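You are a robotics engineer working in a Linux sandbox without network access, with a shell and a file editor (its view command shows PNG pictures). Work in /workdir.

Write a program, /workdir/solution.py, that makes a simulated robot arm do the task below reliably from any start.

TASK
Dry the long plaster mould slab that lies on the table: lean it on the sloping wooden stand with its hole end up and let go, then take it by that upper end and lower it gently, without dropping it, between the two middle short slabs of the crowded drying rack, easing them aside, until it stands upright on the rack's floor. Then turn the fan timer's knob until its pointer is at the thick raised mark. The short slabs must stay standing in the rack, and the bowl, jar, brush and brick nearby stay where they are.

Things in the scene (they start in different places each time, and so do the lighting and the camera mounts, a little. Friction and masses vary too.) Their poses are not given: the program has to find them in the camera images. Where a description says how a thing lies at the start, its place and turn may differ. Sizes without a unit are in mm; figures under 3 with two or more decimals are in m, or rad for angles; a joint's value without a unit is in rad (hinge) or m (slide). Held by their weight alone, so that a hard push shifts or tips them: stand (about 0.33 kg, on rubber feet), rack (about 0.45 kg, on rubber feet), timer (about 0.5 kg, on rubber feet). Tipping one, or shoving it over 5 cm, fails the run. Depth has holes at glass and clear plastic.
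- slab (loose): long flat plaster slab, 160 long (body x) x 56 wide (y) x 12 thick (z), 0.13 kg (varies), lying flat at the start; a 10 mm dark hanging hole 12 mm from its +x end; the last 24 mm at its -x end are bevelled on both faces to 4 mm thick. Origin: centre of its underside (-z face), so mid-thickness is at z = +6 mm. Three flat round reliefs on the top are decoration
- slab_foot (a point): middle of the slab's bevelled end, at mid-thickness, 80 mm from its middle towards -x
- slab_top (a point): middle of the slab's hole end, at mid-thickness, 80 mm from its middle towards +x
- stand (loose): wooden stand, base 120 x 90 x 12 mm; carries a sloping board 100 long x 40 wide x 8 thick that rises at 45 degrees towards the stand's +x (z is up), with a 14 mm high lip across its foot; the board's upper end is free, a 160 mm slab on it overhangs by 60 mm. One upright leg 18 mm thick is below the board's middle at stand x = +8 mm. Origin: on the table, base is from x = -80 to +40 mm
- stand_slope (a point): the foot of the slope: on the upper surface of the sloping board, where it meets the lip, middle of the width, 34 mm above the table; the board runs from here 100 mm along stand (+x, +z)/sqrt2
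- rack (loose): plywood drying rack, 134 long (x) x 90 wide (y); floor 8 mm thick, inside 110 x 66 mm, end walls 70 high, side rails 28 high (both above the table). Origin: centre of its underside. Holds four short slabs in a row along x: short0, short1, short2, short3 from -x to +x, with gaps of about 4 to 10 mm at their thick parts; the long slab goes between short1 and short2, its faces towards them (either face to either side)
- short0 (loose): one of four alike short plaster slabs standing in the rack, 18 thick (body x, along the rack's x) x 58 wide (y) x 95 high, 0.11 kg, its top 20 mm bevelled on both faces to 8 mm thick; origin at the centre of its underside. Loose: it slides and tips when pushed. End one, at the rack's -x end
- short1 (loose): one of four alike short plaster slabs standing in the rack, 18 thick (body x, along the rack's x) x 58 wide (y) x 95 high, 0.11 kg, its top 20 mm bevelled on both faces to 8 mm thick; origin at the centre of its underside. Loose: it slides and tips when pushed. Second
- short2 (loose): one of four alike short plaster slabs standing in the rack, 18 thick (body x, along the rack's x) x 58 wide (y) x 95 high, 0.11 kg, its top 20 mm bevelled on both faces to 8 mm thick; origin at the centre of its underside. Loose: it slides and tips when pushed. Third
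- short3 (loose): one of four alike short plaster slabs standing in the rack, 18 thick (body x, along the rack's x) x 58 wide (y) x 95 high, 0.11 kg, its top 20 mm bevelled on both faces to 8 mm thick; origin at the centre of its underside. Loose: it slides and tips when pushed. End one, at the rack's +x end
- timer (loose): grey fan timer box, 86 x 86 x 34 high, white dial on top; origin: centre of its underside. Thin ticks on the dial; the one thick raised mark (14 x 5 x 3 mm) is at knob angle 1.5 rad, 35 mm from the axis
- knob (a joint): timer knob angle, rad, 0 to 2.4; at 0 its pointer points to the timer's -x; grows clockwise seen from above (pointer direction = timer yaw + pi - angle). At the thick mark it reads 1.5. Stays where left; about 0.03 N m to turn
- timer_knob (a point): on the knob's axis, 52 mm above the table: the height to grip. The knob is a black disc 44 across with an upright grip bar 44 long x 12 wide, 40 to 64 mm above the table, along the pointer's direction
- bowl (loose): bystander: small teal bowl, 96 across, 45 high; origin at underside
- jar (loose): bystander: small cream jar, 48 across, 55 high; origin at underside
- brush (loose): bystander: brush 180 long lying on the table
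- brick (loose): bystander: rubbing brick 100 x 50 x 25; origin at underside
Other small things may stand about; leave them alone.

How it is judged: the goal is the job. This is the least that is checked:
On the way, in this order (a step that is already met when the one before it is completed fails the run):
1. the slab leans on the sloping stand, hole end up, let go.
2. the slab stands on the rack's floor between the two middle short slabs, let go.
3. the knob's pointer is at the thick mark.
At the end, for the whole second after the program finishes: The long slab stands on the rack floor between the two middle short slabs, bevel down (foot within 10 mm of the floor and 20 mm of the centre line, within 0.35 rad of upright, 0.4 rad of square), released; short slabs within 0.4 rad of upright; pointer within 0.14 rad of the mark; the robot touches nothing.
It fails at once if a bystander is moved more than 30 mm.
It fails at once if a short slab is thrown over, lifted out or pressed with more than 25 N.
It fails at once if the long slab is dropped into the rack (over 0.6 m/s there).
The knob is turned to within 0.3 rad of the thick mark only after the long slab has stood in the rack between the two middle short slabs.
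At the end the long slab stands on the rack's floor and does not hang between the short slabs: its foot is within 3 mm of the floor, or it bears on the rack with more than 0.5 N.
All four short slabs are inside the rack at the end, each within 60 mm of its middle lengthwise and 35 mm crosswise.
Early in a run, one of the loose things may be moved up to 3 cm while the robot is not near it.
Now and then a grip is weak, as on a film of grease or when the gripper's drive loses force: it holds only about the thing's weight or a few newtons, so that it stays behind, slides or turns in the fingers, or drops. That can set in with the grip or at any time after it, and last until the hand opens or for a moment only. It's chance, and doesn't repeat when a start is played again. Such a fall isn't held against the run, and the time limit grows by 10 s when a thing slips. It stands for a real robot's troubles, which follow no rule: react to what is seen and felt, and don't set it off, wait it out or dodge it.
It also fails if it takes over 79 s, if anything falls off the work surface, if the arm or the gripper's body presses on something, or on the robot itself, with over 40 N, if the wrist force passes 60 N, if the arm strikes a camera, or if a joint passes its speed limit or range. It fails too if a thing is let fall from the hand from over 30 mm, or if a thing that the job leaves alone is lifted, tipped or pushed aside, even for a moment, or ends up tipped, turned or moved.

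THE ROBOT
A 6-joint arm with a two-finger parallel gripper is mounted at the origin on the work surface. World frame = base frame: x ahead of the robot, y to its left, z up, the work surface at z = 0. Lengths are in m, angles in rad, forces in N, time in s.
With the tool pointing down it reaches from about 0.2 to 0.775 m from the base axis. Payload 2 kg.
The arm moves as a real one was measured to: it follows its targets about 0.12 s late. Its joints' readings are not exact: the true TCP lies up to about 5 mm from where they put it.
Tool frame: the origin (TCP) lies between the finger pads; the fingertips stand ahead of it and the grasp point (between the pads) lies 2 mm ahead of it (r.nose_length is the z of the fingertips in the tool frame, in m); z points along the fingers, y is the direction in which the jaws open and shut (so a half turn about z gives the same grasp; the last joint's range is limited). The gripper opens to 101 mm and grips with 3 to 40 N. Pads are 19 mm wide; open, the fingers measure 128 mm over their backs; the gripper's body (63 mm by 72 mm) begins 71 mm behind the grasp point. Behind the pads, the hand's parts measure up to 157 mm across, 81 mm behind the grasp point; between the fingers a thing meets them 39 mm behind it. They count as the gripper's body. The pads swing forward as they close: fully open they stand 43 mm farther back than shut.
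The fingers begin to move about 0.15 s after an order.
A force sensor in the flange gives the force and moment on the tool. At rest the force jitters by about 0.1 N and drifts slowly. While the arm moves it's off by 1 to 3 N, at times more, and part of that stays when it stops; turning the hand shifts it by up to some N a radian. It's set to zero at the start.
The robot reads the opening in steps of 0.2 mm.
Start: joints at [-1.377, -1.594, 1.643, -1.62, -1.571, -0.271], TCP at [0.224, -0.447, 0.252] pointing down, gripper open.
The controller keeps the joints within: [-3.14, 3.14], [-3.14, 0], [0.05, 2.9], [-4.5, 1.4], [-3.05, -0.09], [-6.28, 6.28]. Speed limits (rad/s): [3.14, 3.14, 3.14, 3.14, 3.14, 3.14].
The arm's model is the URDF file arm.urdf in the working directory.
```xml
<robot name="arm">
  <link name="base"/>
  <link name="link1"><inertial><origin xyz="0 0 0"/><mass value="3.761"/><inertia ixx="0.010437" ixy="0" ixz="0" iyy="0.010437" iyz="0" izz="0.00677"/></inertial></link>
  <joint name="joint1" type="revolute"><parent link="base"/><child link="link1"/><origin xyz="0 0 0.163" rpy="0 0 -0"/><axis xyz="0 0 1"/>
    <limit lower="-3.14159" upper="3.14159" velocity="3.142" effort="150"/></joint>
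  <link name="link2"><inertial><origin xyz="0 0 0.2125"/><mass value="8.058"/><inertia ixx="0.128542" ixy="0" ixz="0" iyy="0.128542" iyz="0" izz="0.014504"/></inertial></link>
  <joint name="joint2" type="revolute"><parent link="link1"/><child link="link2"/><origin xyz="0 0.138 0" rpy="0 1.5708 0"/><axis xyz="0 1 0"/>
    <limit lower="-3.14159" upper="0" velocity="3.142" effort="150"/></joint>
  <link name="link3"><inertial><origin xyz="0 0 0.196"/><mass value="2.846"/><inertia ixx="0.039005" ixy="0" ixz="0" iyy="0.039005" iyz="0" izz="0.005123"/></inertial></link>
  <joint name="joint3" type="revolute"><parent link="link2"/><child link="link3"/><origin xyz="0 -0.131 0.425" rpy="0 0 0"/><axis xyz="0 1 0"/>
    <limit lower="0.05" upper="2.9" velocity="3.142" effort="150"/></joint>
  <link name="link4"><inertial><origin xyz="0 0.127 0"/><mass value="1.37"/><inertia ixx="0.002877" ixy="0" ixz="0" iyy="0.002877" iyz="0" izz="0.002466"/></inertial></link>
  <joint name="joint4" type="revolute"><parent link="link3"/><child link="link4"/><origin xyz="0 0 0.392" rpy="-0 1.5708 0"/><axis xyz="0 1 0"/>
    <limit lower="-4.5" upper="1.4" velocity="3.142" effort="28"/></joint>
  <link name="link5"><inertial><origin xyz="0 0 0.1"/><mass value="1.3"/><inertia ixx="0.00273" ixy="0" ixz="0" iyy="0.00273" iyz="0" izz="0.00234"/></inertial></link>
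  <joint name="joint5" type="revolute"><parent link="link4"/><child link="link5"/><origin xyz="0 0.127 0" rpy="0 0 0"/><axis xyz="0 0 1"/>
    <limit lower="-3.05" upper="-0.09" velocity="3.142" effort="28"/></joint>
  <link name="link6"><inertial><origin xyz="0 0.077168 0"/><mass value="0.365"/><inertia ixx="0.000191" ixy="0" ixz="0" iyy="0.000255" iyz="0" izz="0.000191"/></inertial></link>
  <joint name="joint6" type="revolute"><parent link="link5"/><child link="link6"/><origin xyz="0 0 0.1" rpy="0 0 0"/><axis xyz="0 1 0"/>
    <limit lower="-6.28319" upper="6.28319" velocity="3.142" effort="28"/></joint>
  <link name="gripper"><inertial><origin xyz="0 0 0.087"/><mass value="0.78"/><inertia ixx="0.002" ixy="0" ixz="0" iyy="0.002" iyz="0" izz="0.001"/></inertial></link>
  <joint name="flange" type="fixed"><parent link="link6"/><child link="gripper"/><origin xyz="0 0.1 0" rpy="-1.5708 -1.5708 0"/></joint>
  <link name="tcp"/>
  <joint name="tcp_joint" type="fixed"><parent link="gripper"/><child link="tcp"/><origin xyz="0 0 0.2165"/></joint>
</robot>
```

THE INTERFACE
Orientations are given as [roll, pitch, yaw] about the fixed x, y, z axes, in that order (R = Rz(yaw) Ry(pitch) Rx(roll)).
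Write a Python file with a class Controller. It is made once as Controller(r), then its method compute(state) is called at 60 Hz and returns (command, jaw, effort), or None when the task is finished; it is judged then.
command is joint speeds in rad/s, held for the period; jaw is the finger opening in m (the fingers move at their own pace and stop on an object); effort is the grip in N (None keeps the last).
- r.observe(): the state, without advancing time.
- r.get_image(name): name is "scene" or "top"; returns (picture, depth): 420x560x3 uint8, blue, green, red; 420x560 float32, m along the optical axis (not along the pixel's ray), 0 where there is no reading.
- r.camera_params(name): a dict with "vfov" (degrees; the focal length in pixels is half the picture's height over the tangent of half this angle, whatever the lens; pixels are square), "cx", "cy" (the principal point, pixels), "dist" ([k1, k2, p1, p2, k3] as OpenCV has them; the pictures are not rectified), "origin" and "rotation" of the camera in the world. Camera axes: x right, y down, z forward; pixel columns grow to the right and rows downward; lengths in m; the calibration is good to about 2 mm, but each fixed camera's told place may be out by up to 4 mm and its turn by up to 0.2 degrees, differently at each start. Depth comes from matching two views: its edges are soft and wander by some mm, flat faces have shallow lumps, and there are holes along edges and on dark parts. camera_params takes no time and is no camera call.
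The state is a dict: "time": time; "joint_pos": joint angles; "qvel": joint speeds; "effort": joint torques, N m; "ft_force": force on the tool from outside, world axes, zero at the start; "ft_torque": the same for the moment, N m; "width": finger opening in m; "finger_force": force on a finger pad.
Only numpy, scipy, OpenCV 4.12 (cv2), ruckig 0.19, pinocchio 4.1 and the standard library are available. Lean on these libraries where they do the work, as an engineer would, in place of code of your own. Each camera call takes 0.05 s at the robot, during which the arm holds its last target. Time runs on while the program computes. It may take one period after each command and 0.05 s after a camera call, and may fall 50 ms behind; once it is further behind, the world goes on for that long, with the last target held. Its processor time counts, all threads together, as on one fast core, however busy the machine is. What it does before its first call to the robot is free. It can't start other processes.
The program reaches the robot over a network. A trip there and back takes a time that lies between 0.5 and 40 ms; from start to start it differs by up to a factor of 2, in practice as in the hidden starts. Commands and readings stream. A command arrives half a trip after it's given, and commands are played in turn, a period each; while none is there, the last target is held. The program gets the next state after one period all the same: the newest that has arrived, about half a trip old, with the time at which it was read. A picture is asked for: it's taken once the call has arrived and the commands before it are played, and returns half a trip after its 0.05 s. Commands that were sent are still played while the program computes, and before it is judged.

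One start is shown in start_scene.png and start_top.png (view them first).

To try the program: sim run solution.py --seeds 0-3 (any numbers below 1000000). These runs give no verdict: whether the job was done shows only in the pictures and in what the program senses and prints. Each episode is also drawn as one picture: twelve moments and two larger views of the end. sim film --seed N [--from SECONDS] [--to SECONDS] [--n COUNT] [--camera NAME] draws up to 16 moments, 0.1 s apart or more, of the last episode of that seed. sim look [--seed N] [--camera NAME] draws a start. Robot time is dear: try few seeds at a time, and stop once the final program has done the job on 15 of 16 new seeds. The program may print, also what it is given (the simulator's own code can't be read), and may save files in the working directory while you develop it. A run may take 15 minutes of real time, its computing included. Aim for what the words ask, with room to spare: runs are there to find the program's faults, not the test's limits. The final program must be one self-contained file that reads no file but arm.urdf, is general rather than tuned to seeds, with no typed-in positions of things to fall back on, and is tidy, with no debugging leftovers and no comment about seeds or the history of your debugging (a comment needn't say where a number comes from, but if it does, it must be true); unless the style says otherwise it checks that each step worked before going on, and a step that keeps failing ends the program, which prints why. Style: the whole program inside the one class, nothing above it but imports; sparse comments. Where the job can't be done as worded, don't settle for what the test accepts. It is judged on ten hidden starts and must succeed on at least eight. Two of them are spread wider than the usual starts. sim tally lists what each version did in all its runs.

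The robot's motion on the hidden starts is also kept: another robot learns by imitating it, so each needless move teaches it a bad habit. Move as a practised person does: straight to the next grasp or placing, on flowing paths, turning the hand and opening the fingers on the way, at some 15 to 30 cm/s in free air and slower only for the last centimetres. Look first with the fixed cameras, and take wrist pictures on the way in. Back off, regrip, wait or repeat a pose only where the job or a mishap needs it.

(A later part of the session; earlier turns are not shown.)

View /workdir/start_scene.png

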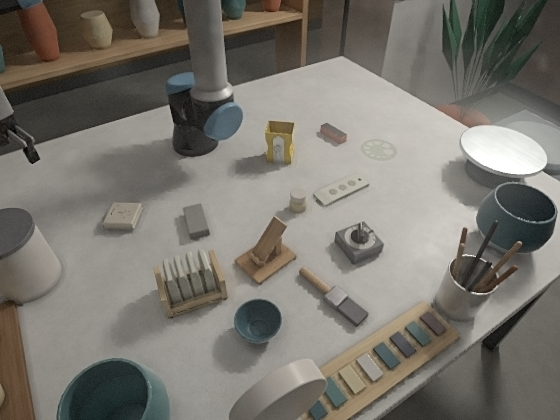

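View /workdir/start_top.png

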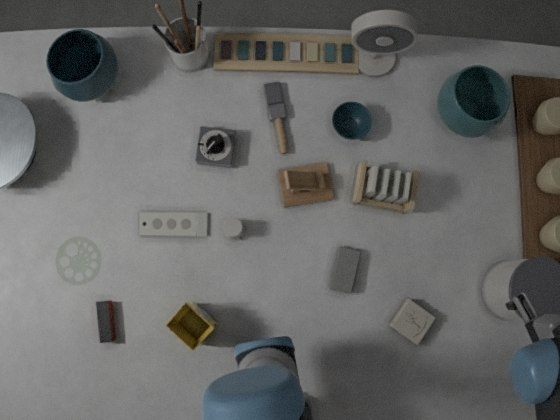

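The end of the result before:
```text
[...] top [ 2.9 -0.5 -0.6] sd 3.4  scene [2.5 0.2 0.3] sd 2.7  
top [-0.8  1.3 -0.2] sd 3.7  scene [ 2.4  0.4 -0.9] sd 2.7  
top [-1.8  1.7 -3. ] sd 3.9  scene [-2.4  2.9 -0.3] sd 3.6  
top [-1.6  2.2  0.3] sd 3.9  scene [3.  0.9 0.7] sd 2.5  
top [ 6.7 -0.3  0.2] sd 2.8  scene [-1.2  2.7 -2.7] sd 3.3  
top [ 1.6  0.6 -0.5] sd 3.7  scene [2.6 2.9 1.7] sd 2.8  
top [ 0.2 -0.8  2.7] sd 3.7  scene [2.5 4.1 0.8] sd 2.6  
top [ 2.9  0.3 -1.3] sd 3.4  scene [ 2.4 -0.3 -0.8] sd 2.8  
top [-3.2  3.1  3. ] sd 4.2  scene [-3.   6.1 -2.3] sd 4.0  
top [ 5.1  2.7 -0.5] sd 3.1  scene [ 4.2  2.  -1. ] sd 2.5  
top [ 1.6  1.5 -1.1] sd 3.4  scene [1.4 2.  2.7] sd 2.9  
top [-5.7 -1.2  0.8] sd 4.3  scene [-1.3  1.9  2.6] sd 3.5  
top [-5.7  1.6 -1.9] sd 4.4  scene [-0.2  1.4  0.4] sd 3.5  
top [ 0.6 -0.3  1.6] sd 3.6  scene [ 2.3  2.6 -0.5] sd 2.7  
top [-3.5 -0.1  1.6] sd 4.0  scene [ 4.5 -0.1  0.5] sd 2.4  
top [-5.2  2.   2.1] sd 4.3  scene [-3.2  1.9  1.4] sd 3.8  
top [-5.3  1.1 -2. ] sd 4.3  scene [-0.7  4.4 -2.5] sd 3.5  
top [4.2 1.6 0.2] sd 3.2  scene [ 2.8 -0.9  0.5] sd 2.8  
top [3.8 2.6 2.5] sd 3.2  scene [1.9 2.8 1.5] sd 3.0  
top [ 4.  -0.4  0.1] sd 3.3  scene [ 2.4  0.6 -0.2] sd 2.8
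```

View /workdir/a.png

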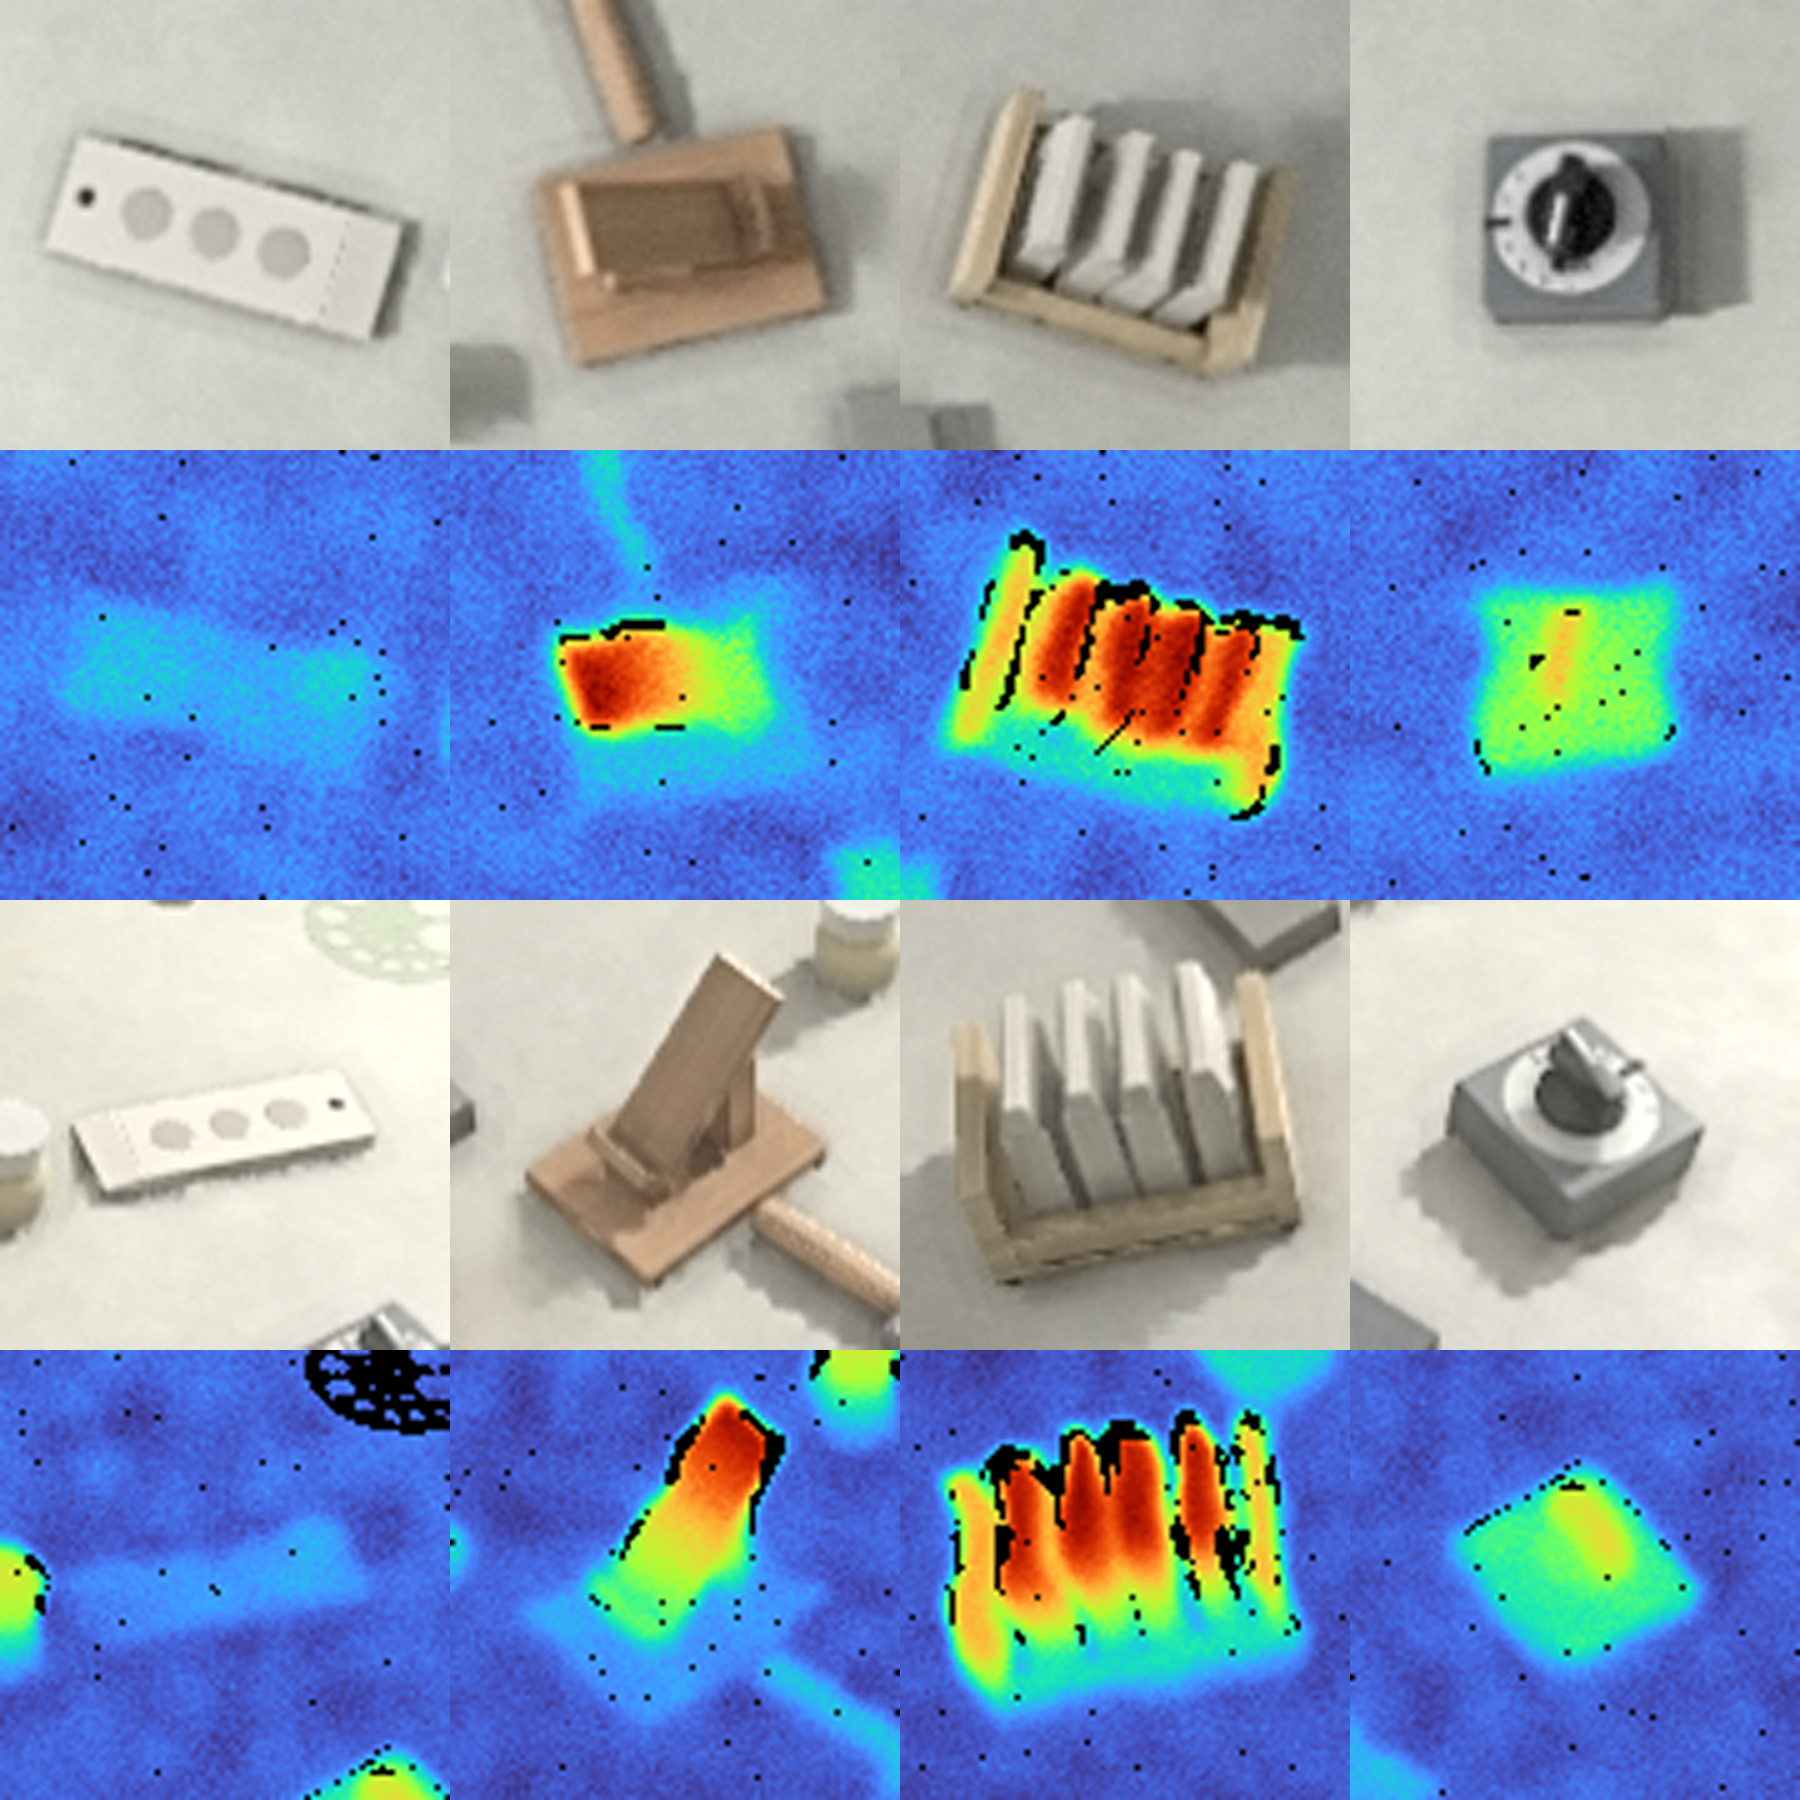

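```bash
cd /workdir; cat > probe.py <<'E'
import numpy as np, pickle, pinocchio as pin
class Controller:
    def __init__(s, r):
        s.r=r; s.m=pin.buildModelFromUrdf('arm.urdf'); s.d=s.m.createData(); s.f=s.m.getFrameId('tcp')
        s.st=r.observe(); s.q=s.st['joint_pos'].copy(); T=s.fk(s.q); s.p=T.translation.copy(); s.R=T.rotation.copy()
        print(s.R.round(2))
        s.jaw=.101; s.log=[]; s.pics=[]; s.g=s.job()
    def fk(s,q):
        pin.framesForwardKinematics(s.m,s.d,q); return s.d.oMf[s.f].copy()
    def go(s,p,T,R=None):
        a=s.p.copy(); n=int(T*60); R0=s.R.copy(); w=pin.log3(R@R0.T) if R is not None else np.zeros(3)
        for i in range(1,n+1):
            u=i/n; u=u**3*(10-15*u+6*u*u); s.p=a+(np.array(p)-a)*u; s.R=pin.exp3(w*u)@R0; yield
    def wait(s,T):
        for i in range(int(T*60)): yield
    def job(s):
        yield from s.go([.28,-.13,.06],2,np.array([[0,1,0],[1,0,0],[0,0,-1.]]))
        for w,z0 in((0,.03),(.012,.03),(.035,.027),(.056,.022),(.07,.017),(.085,.01),(.101,-.01)):
            s.jaw=w; yield from s.wait(1.2 if w==0 else .4)
            yield from s.go([.28,-.13,z0],.6); yield from s.wait(.3)
            f0=s.st['ft_force'][2]
            while s.st['ft_force'][2]-f0<3: s.p=s.p-[0,0,.012/60]; yield
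            print(w,s.st['width'],s.fk(s.st['joint_pos']).translation[2],s.p[2])
            yield from s.go(s.p+[0,0,.01],.4)
            if w in(.012,.07): s.pics.append(s.r.get_image('scene')[0])
        yield from s.go([.3,-.13,.2],1,pin.exp3(np.array([.78,0,0]))@s.R); yield from s.wait(.6)
        pickle.dump((s.log,s.pics),open('/workdir/data/probe.pkl','wb'))
    def compute(s, st):
        s.st=st
        try: next(s.g)
        except StopIteration: return None
        q=s.q.copy()
        for _ in range(2):
            T=s.fk(q); J=pin.computeFrameJacobian(s.m,s.d,q,s.f,pin.LOCAL_WORLD_ALIGNED)
            q+=np.linalg.solve(J,np.r_[s.p-T.translation,pin.log3(s.R@T.rotation.T)])
        v=(q-s.q)*60; s.q=q
        s.log.append(np.r_[st['time'],s.p,s.fk(st['joint_pos']).translation,st['ft_force'],st['ft_torque'],s.jaw,st['width'],st['finger_force']])
        return v,s.jaw,20
E
sim run probe.py --seeds 0
cat > plot.py <<'E'
import numpy as np, cv2
def plot(t,panels,fn,W=1700,H=230):
    out=[]
    for name,Y in panels:
        Y=np.atleast_2d(np.asarray(Y).T).T; im=np.full((H,W,3),255,'u1'); lo,hi=Y.min(),Y.max()+1e-9
        X=60+(t-t[0])/(t[-1]-t[0])*(W-70)
        step=1 if t[-1]-t[0]>6 else .25
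        for s in np.arange(np.ceil(t[0]),t[-1],step):
            x=int(np.interp(s,t,X)); cv2.line(im,(x,0),(x,H),(225,)*3); cv2.putText(im,'%g'%s,(x,H-3),0,.35,(0,0,0))
        for v in np.linspace(lo,hi,5):
            y=int(H-15-(v-lo)/(hi-lo)*(H-30)); cv2.line(im,(60,y),(W,y),(225,)*3); cv2.putText(im,'%.3g'%v,(2,y),0,.4,(0,0,0))
        for j in range(Y.shape[1]):
            cv2.polylines(im,[np.c_[X,H-15-(Y[:,j]-lo)/(hi-lo)*(H-30)].astype('i4')],0,[(0,0,220),(0,160,0),(220,0,0),(0,0,0),(200,0,200),(0,180,180)][j],1,16)
        cv2.putText(im,name,(70,14),0,.5,(0,0,0)); out.append(im)
    cv2.imwrite(fn,np.vstack(out))
E
python - <<'E'
import pickle; from plot import *
L,p=pickle.load(open('data/probe.pkl','rb')); L=np.array(L)
plot(L[:,0],[('err',(L[:,1:4]-L[:,4:7])*1e3),('z',L[:,[3,6]]),('F',L[:,7:10]),('M',L[:,10:13]),('w',L[:,13:15])],'a.png')
cv2.imwrite('b.png',np.hstack([cv2.resize(i[30:250,60:260],None,fx=4,fy=4,interpolation=2) for i in p]))
print((L[-1,1:4]-L[-1,4:7])*1e3); print(np.round(np.c_[L[110:145,0],(L[110:145,1:4]-L[110:145,4:7])*1e3,L[110:145,14]*1e3],2))
E
```

View /workdir/a.png

View /workdir/b.png

```text
seed 0: stopped at 5.26 s: the force at the wrist passed 60 N (5.26 s)
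  peaks (forces smoothed over 0.04 s; joint_speed as a share of its limit): {'wrist_N': 61.88, 'joint_speed': 0.66}
  printed:
    [[ 0.45 -0.89 -0.  ]
     [-0.89 -0.45  0.  ]
     [-0.    0.   -1.  ]]
    0 0.0 0.018846989114716384 0.017200000000000076
seed 0 drawn, picture: /workdir/pics/film_25_0.png
1 run
Traceback (most recent call last):
  File "<stdin>", line 2, in <module>
FileNotFoundError: [Errno 2] No such file or directory: 'data/probe.pkl'
```

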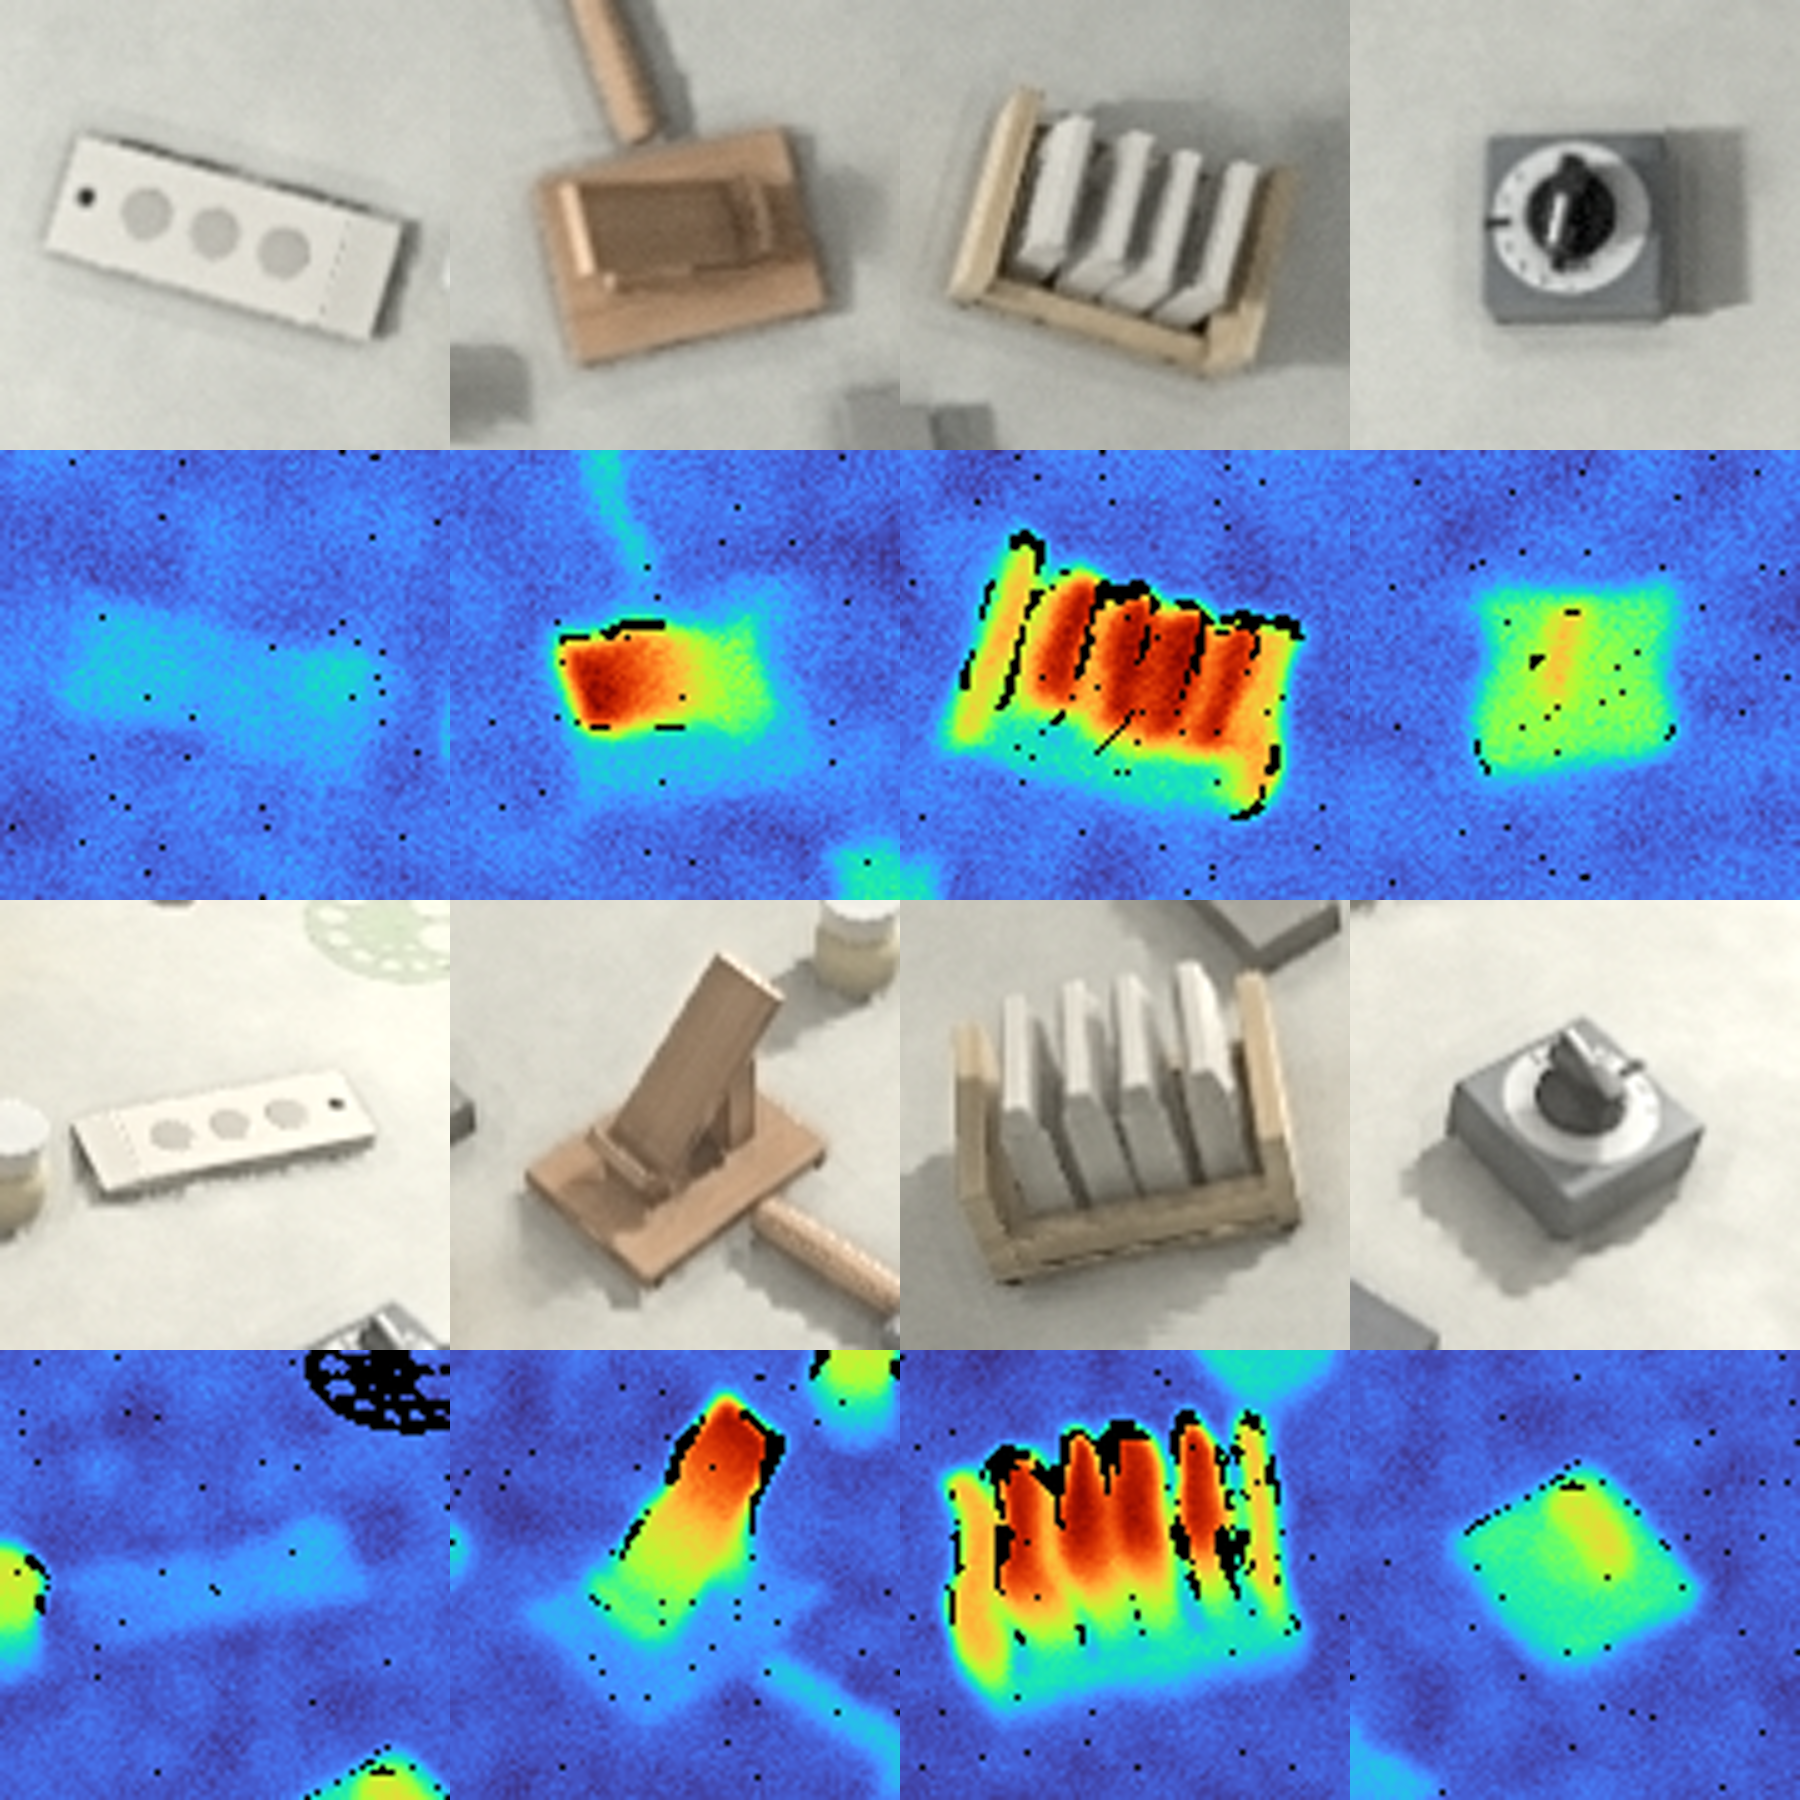

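```text
The path /workdir/b.png does not exist. Please provide a valid path.
```

```bash
cd /workdir; python - <<'E'
s=open('probe.py').read()
s=s.replace("((0,.03),(.012,.03),(.035,.027),(.056,.022),(.07,.017),(.085,.01),(.101,-.01))","((0,.021),(.012,.021),(.035,.02),(.056,.016),(.07,.011),(.085,.003))")
s=s.replace(".012/60",".003/60").replace("yield from s.go(s.p+[0,0,.01],.4)","s.p=s.p+[0,0,.0005]; yield from s.go(s.p+[0,0,.005],.4); pickle.dump((s.log,s.pics),open('/workdir/data/probe.pkl','wb'))")
s=s.replace("yield from s.go([.3,-.13,.2]","s.jaw=.101; yield from s.go([.3,-.13,.2]")
open('probe.py','w').write(s)
E
sim run probe.py --seeds 0
python - <<'E'
import pickle; from plot import *
L,p=pickle.load(open('data/probe.pkl','rb')); L=np.array(L)
plot(L[:,0],[('err',(L[:,1:4]-L[:,4:7])*1e3),('z',L[:,[3,6]]),('F',L[:,7:10]),('M',L[:,10:13]),('w',L[:,13:15])],'a.png')
cv2.imwrite('b.png',np.hstack([cv2.resize(i[30:250,60:260],None,fx=4,fy=4,interpolation=2) for i in p]))
print((L[-1,1:4]-L[-1,4:7])*1e3); print(np.round(np.c_[L[110:185:2,0],(L[110:185:2,1:4]-L[110:185:2,4:7])*1e3,L[110:185:2,14]*1e3],2))
i=np.argmax(L[:,9]);np.set_printoptions(suppress=True); print(np.c_[L[:,0],L[:,[3,6]]*1e3,L[:,9]][i-15:i+12].round(2))
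E
```

View /workdir/a.png

View /workdir/b.png

```text
seed 0: ran (27.71 s)
  peaks (forces smoothed over 0.04 s; joint_speed as a share of its limit): {'wrist_N': 11.85, 'joint_speed': 0.67}
  printed:
    [[ 0.45 -0.89 -0.  ]
     [-0.89 -0.45  0.  ]
     [-0.    0.   -1.  ]]
    0 0.0 0.018942795601283313 0.018499999999999933
    0.012 0.01209 0.0182838162098814 0.01784999999999991
    0.035 0.034968 0.015020609158229725 0.014599999999999882
    0.056 0.055986 0.009336938675990059 0.008900000000000031
    0.07 0.069936 0.003586948865541617 0.00315000000000004
    0.085 0.085002 -0.005433613017257755 -0.005899999999999993
seed 0 drawn, picture: /workdir/pics/film_26_0.png
1 run
[-0.00039543  0.00536891  0.00141099]
[[ 1.8200e+00  1.4300e+00  8.3600e+00 -5.0800e+00  1.0081e+02]
 [ 1.8600e+00  1.1400e+00  6.5500e+00 -3.9900e+00  1.0081e+02]
 [ 1.8900e+00  8.7000e-01  4.9200e+00 -3.0100e+00  1.0081e+02]
 [ 1.9200e+00  6.3000e-01  3.5100e+00 -2.1500e+00  1.0081e+02]
 [ 1.9600e+00  4.3000e-01  2.3600e+00 -1.4600e+00  1.0081e+02]
 [ 1.9900e+00  2.6000e-01  1.5100e+00 -9.6000e-01  1.0081e+02]
 [ 2.0200e+00  1.7000e-01  9.0000e-01 -5.7000e-01  1.0081e+02]
 [ 2.0600e+00  1.1000e-01  5.0000e-01 -3.3000e-01  1.0081e+02]
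 [ 2.0900e+00  7.0000e-02  2.8000e-01 -1.9000e-01  1.0081e+02]
 [ 2.1200e+00  4.0000e-02  1.5000e-01 -1.1000e-01  1.0081e+02]
 [ 2.1600e+00  2.0000e-02  8.0000e-02 -6.0000e-02  1.0081e+02]
 [ 2.1900e+00  0.0000e+00  6.0000e-02 -5.0000e-02  9.9700e+01]
 [ 2.2200e+00  0.0000e+00  3.0000e-02 -3.0000e-02  9.7650e+01]
 [ 2.2600e+00  0.0000e+00  2.0000e-02 -2.0000e-02  9.5230e+01]
 [ 2.2900e+00  0.0000e+00  0.0000e+00 -0.0000e+00  9.2440e+01]
 [ 2.3300e+00  0.0000e+00 -0.0000e+00  0.0000e+00  8.9280e+01]
 [ 2.3600e+00  0.0000e+00 -0.0000e+00  0.0000e+00  8.5750e+01]
 [ 2.3900e+00 -0.0000e+00 -0.0000e+00 -0.0000e+00  8.1840e+01]
 [ 2.4200e+00 -0.0000e+00 -0.0000e+00 -0.0000e+00  7.7560e+01]
 [ 2.4600e+00 -0.0000e+00 -0.0000e+00 -0.0000e+00  7.2910e+01]
 [ 2.4900e+00  0.0000e+00  0.0000e+00 -0.0000e+00  6.8080e+01]
 [ 2.5200e+00 -0.0000e+00 -0.0000e+00 -0.0000e+00  6.2870e+01]
 [ 2.5600e+00  0.0000e+00 -1.0000e-02  0.0000e+00  5.7470e+01]
 [ 2.5900e+00  0.0000e+00 -1.0000e-02  0.0000e+00  5.1710e+01]
 [ 2.6200e+00  0.0000e+00  0.0000e+00 -0.0000e+00  4.5760e+01]
 [ 2.6600e+00 -0.0000e+00 -0.0000e+00 -0.0000e+00  3.9990e+01]
 [ 2.6900e+00  0.0000e+00 -0.0000e+00  0.0000e+00  3.5530e+01]
 [ 2.7200e+00  0.0000e+00  0.0000e+00 -0.0000e+00  3.1250e+01]
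 [ 2.7600e+00 -0.0000e+00 -0.0000e+00 -0.0000e+00  2.6970e+01]
 [ 2.7900e+00  0.0000e+00 -1.0000e-02  0.0000e+00  2.2690e+01]
 [ 2.8200e+00  0.0000e+00 -1.0000e-02  0.0000e+00  1.8600e+01]
 [ 2.8600e+00  0.0000e+00 -0.0000e+00  0.0000e+00  1.4320e+01]
 [ 2.8900e+00  0.0000e+00 -1.0000e-02  0.0000e+00  1.0040e+01]
 [ 2.9200e+00 -0.0000e+00 -0.0000e+00 -0.0000e+00  5.7700e+00]
 [ 2.9600e+00  0.0000e+00 -1.0000e-02  0.0000e+00  1.6700e+00]
 [ 2.9900e+00 -0.0000e+00 -0.0000e+00 -0.0000e+00  1.9000e-01]
 [ 3.0200e+00 -0.0000e+00 -0.0000e+00 -0.0000e+00  0.0000e+00]
 [ 3.0600e+00 -0.0000e+00 -0.0000e+00 -0.0000e+00  0.0000e+00]]
[[ 4.74 19.   19.46  0.19]
 [ 4.76 18.95 19.41 -0.19]
 [ 4.78 18.9  19.36  0.15]
 [ 4.79 18.85 19.31  0.02]
 [ 4.81 18.8  19.26  0.03]
 [ 4.82 18.75 19.21 -0.15]
 [ 4.84 18.7  19.16  0.31]
 [ 4.86 18.65 19.11 -0.18]
 [ 4.88 18.6  19.06 -0.07]
 [ 4.89 18.55 19.01 -0.03]
 [ 4.91 18.5  18.97  2.44]
 [ 4.92 19.   18.94  5.55]
 [ 4.94 19.03 18.92  8.58]
 [ 4.96 19.08 18.91 10.88]
 [ 4.97 19.18 18.89 13.05]
 [ 4.99 19.32 18.9  13.77]
 [ 5.01 19.52 18.93  9.93]
 [ 5.03 19.76 18.94  6.42]
 [ 5.04 20.05 18.96  3.36]
 [ 5.06 20.38 18.99  0.72]
 [ 5.08 20.73 19.03 -0.3 ]
 [ 5.09 21.11 19.11 -0.31]
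 [ 5.11 21.5  19.2   0.06]
 [ 5.12 21.89 19.34 -0.43]
 [ 5.14 22.27 19.51 -0.81]
 [ 5.16 22.62 19.72 -0.64]
 [ 5.18 22.95 19.96 -0.18]]
```

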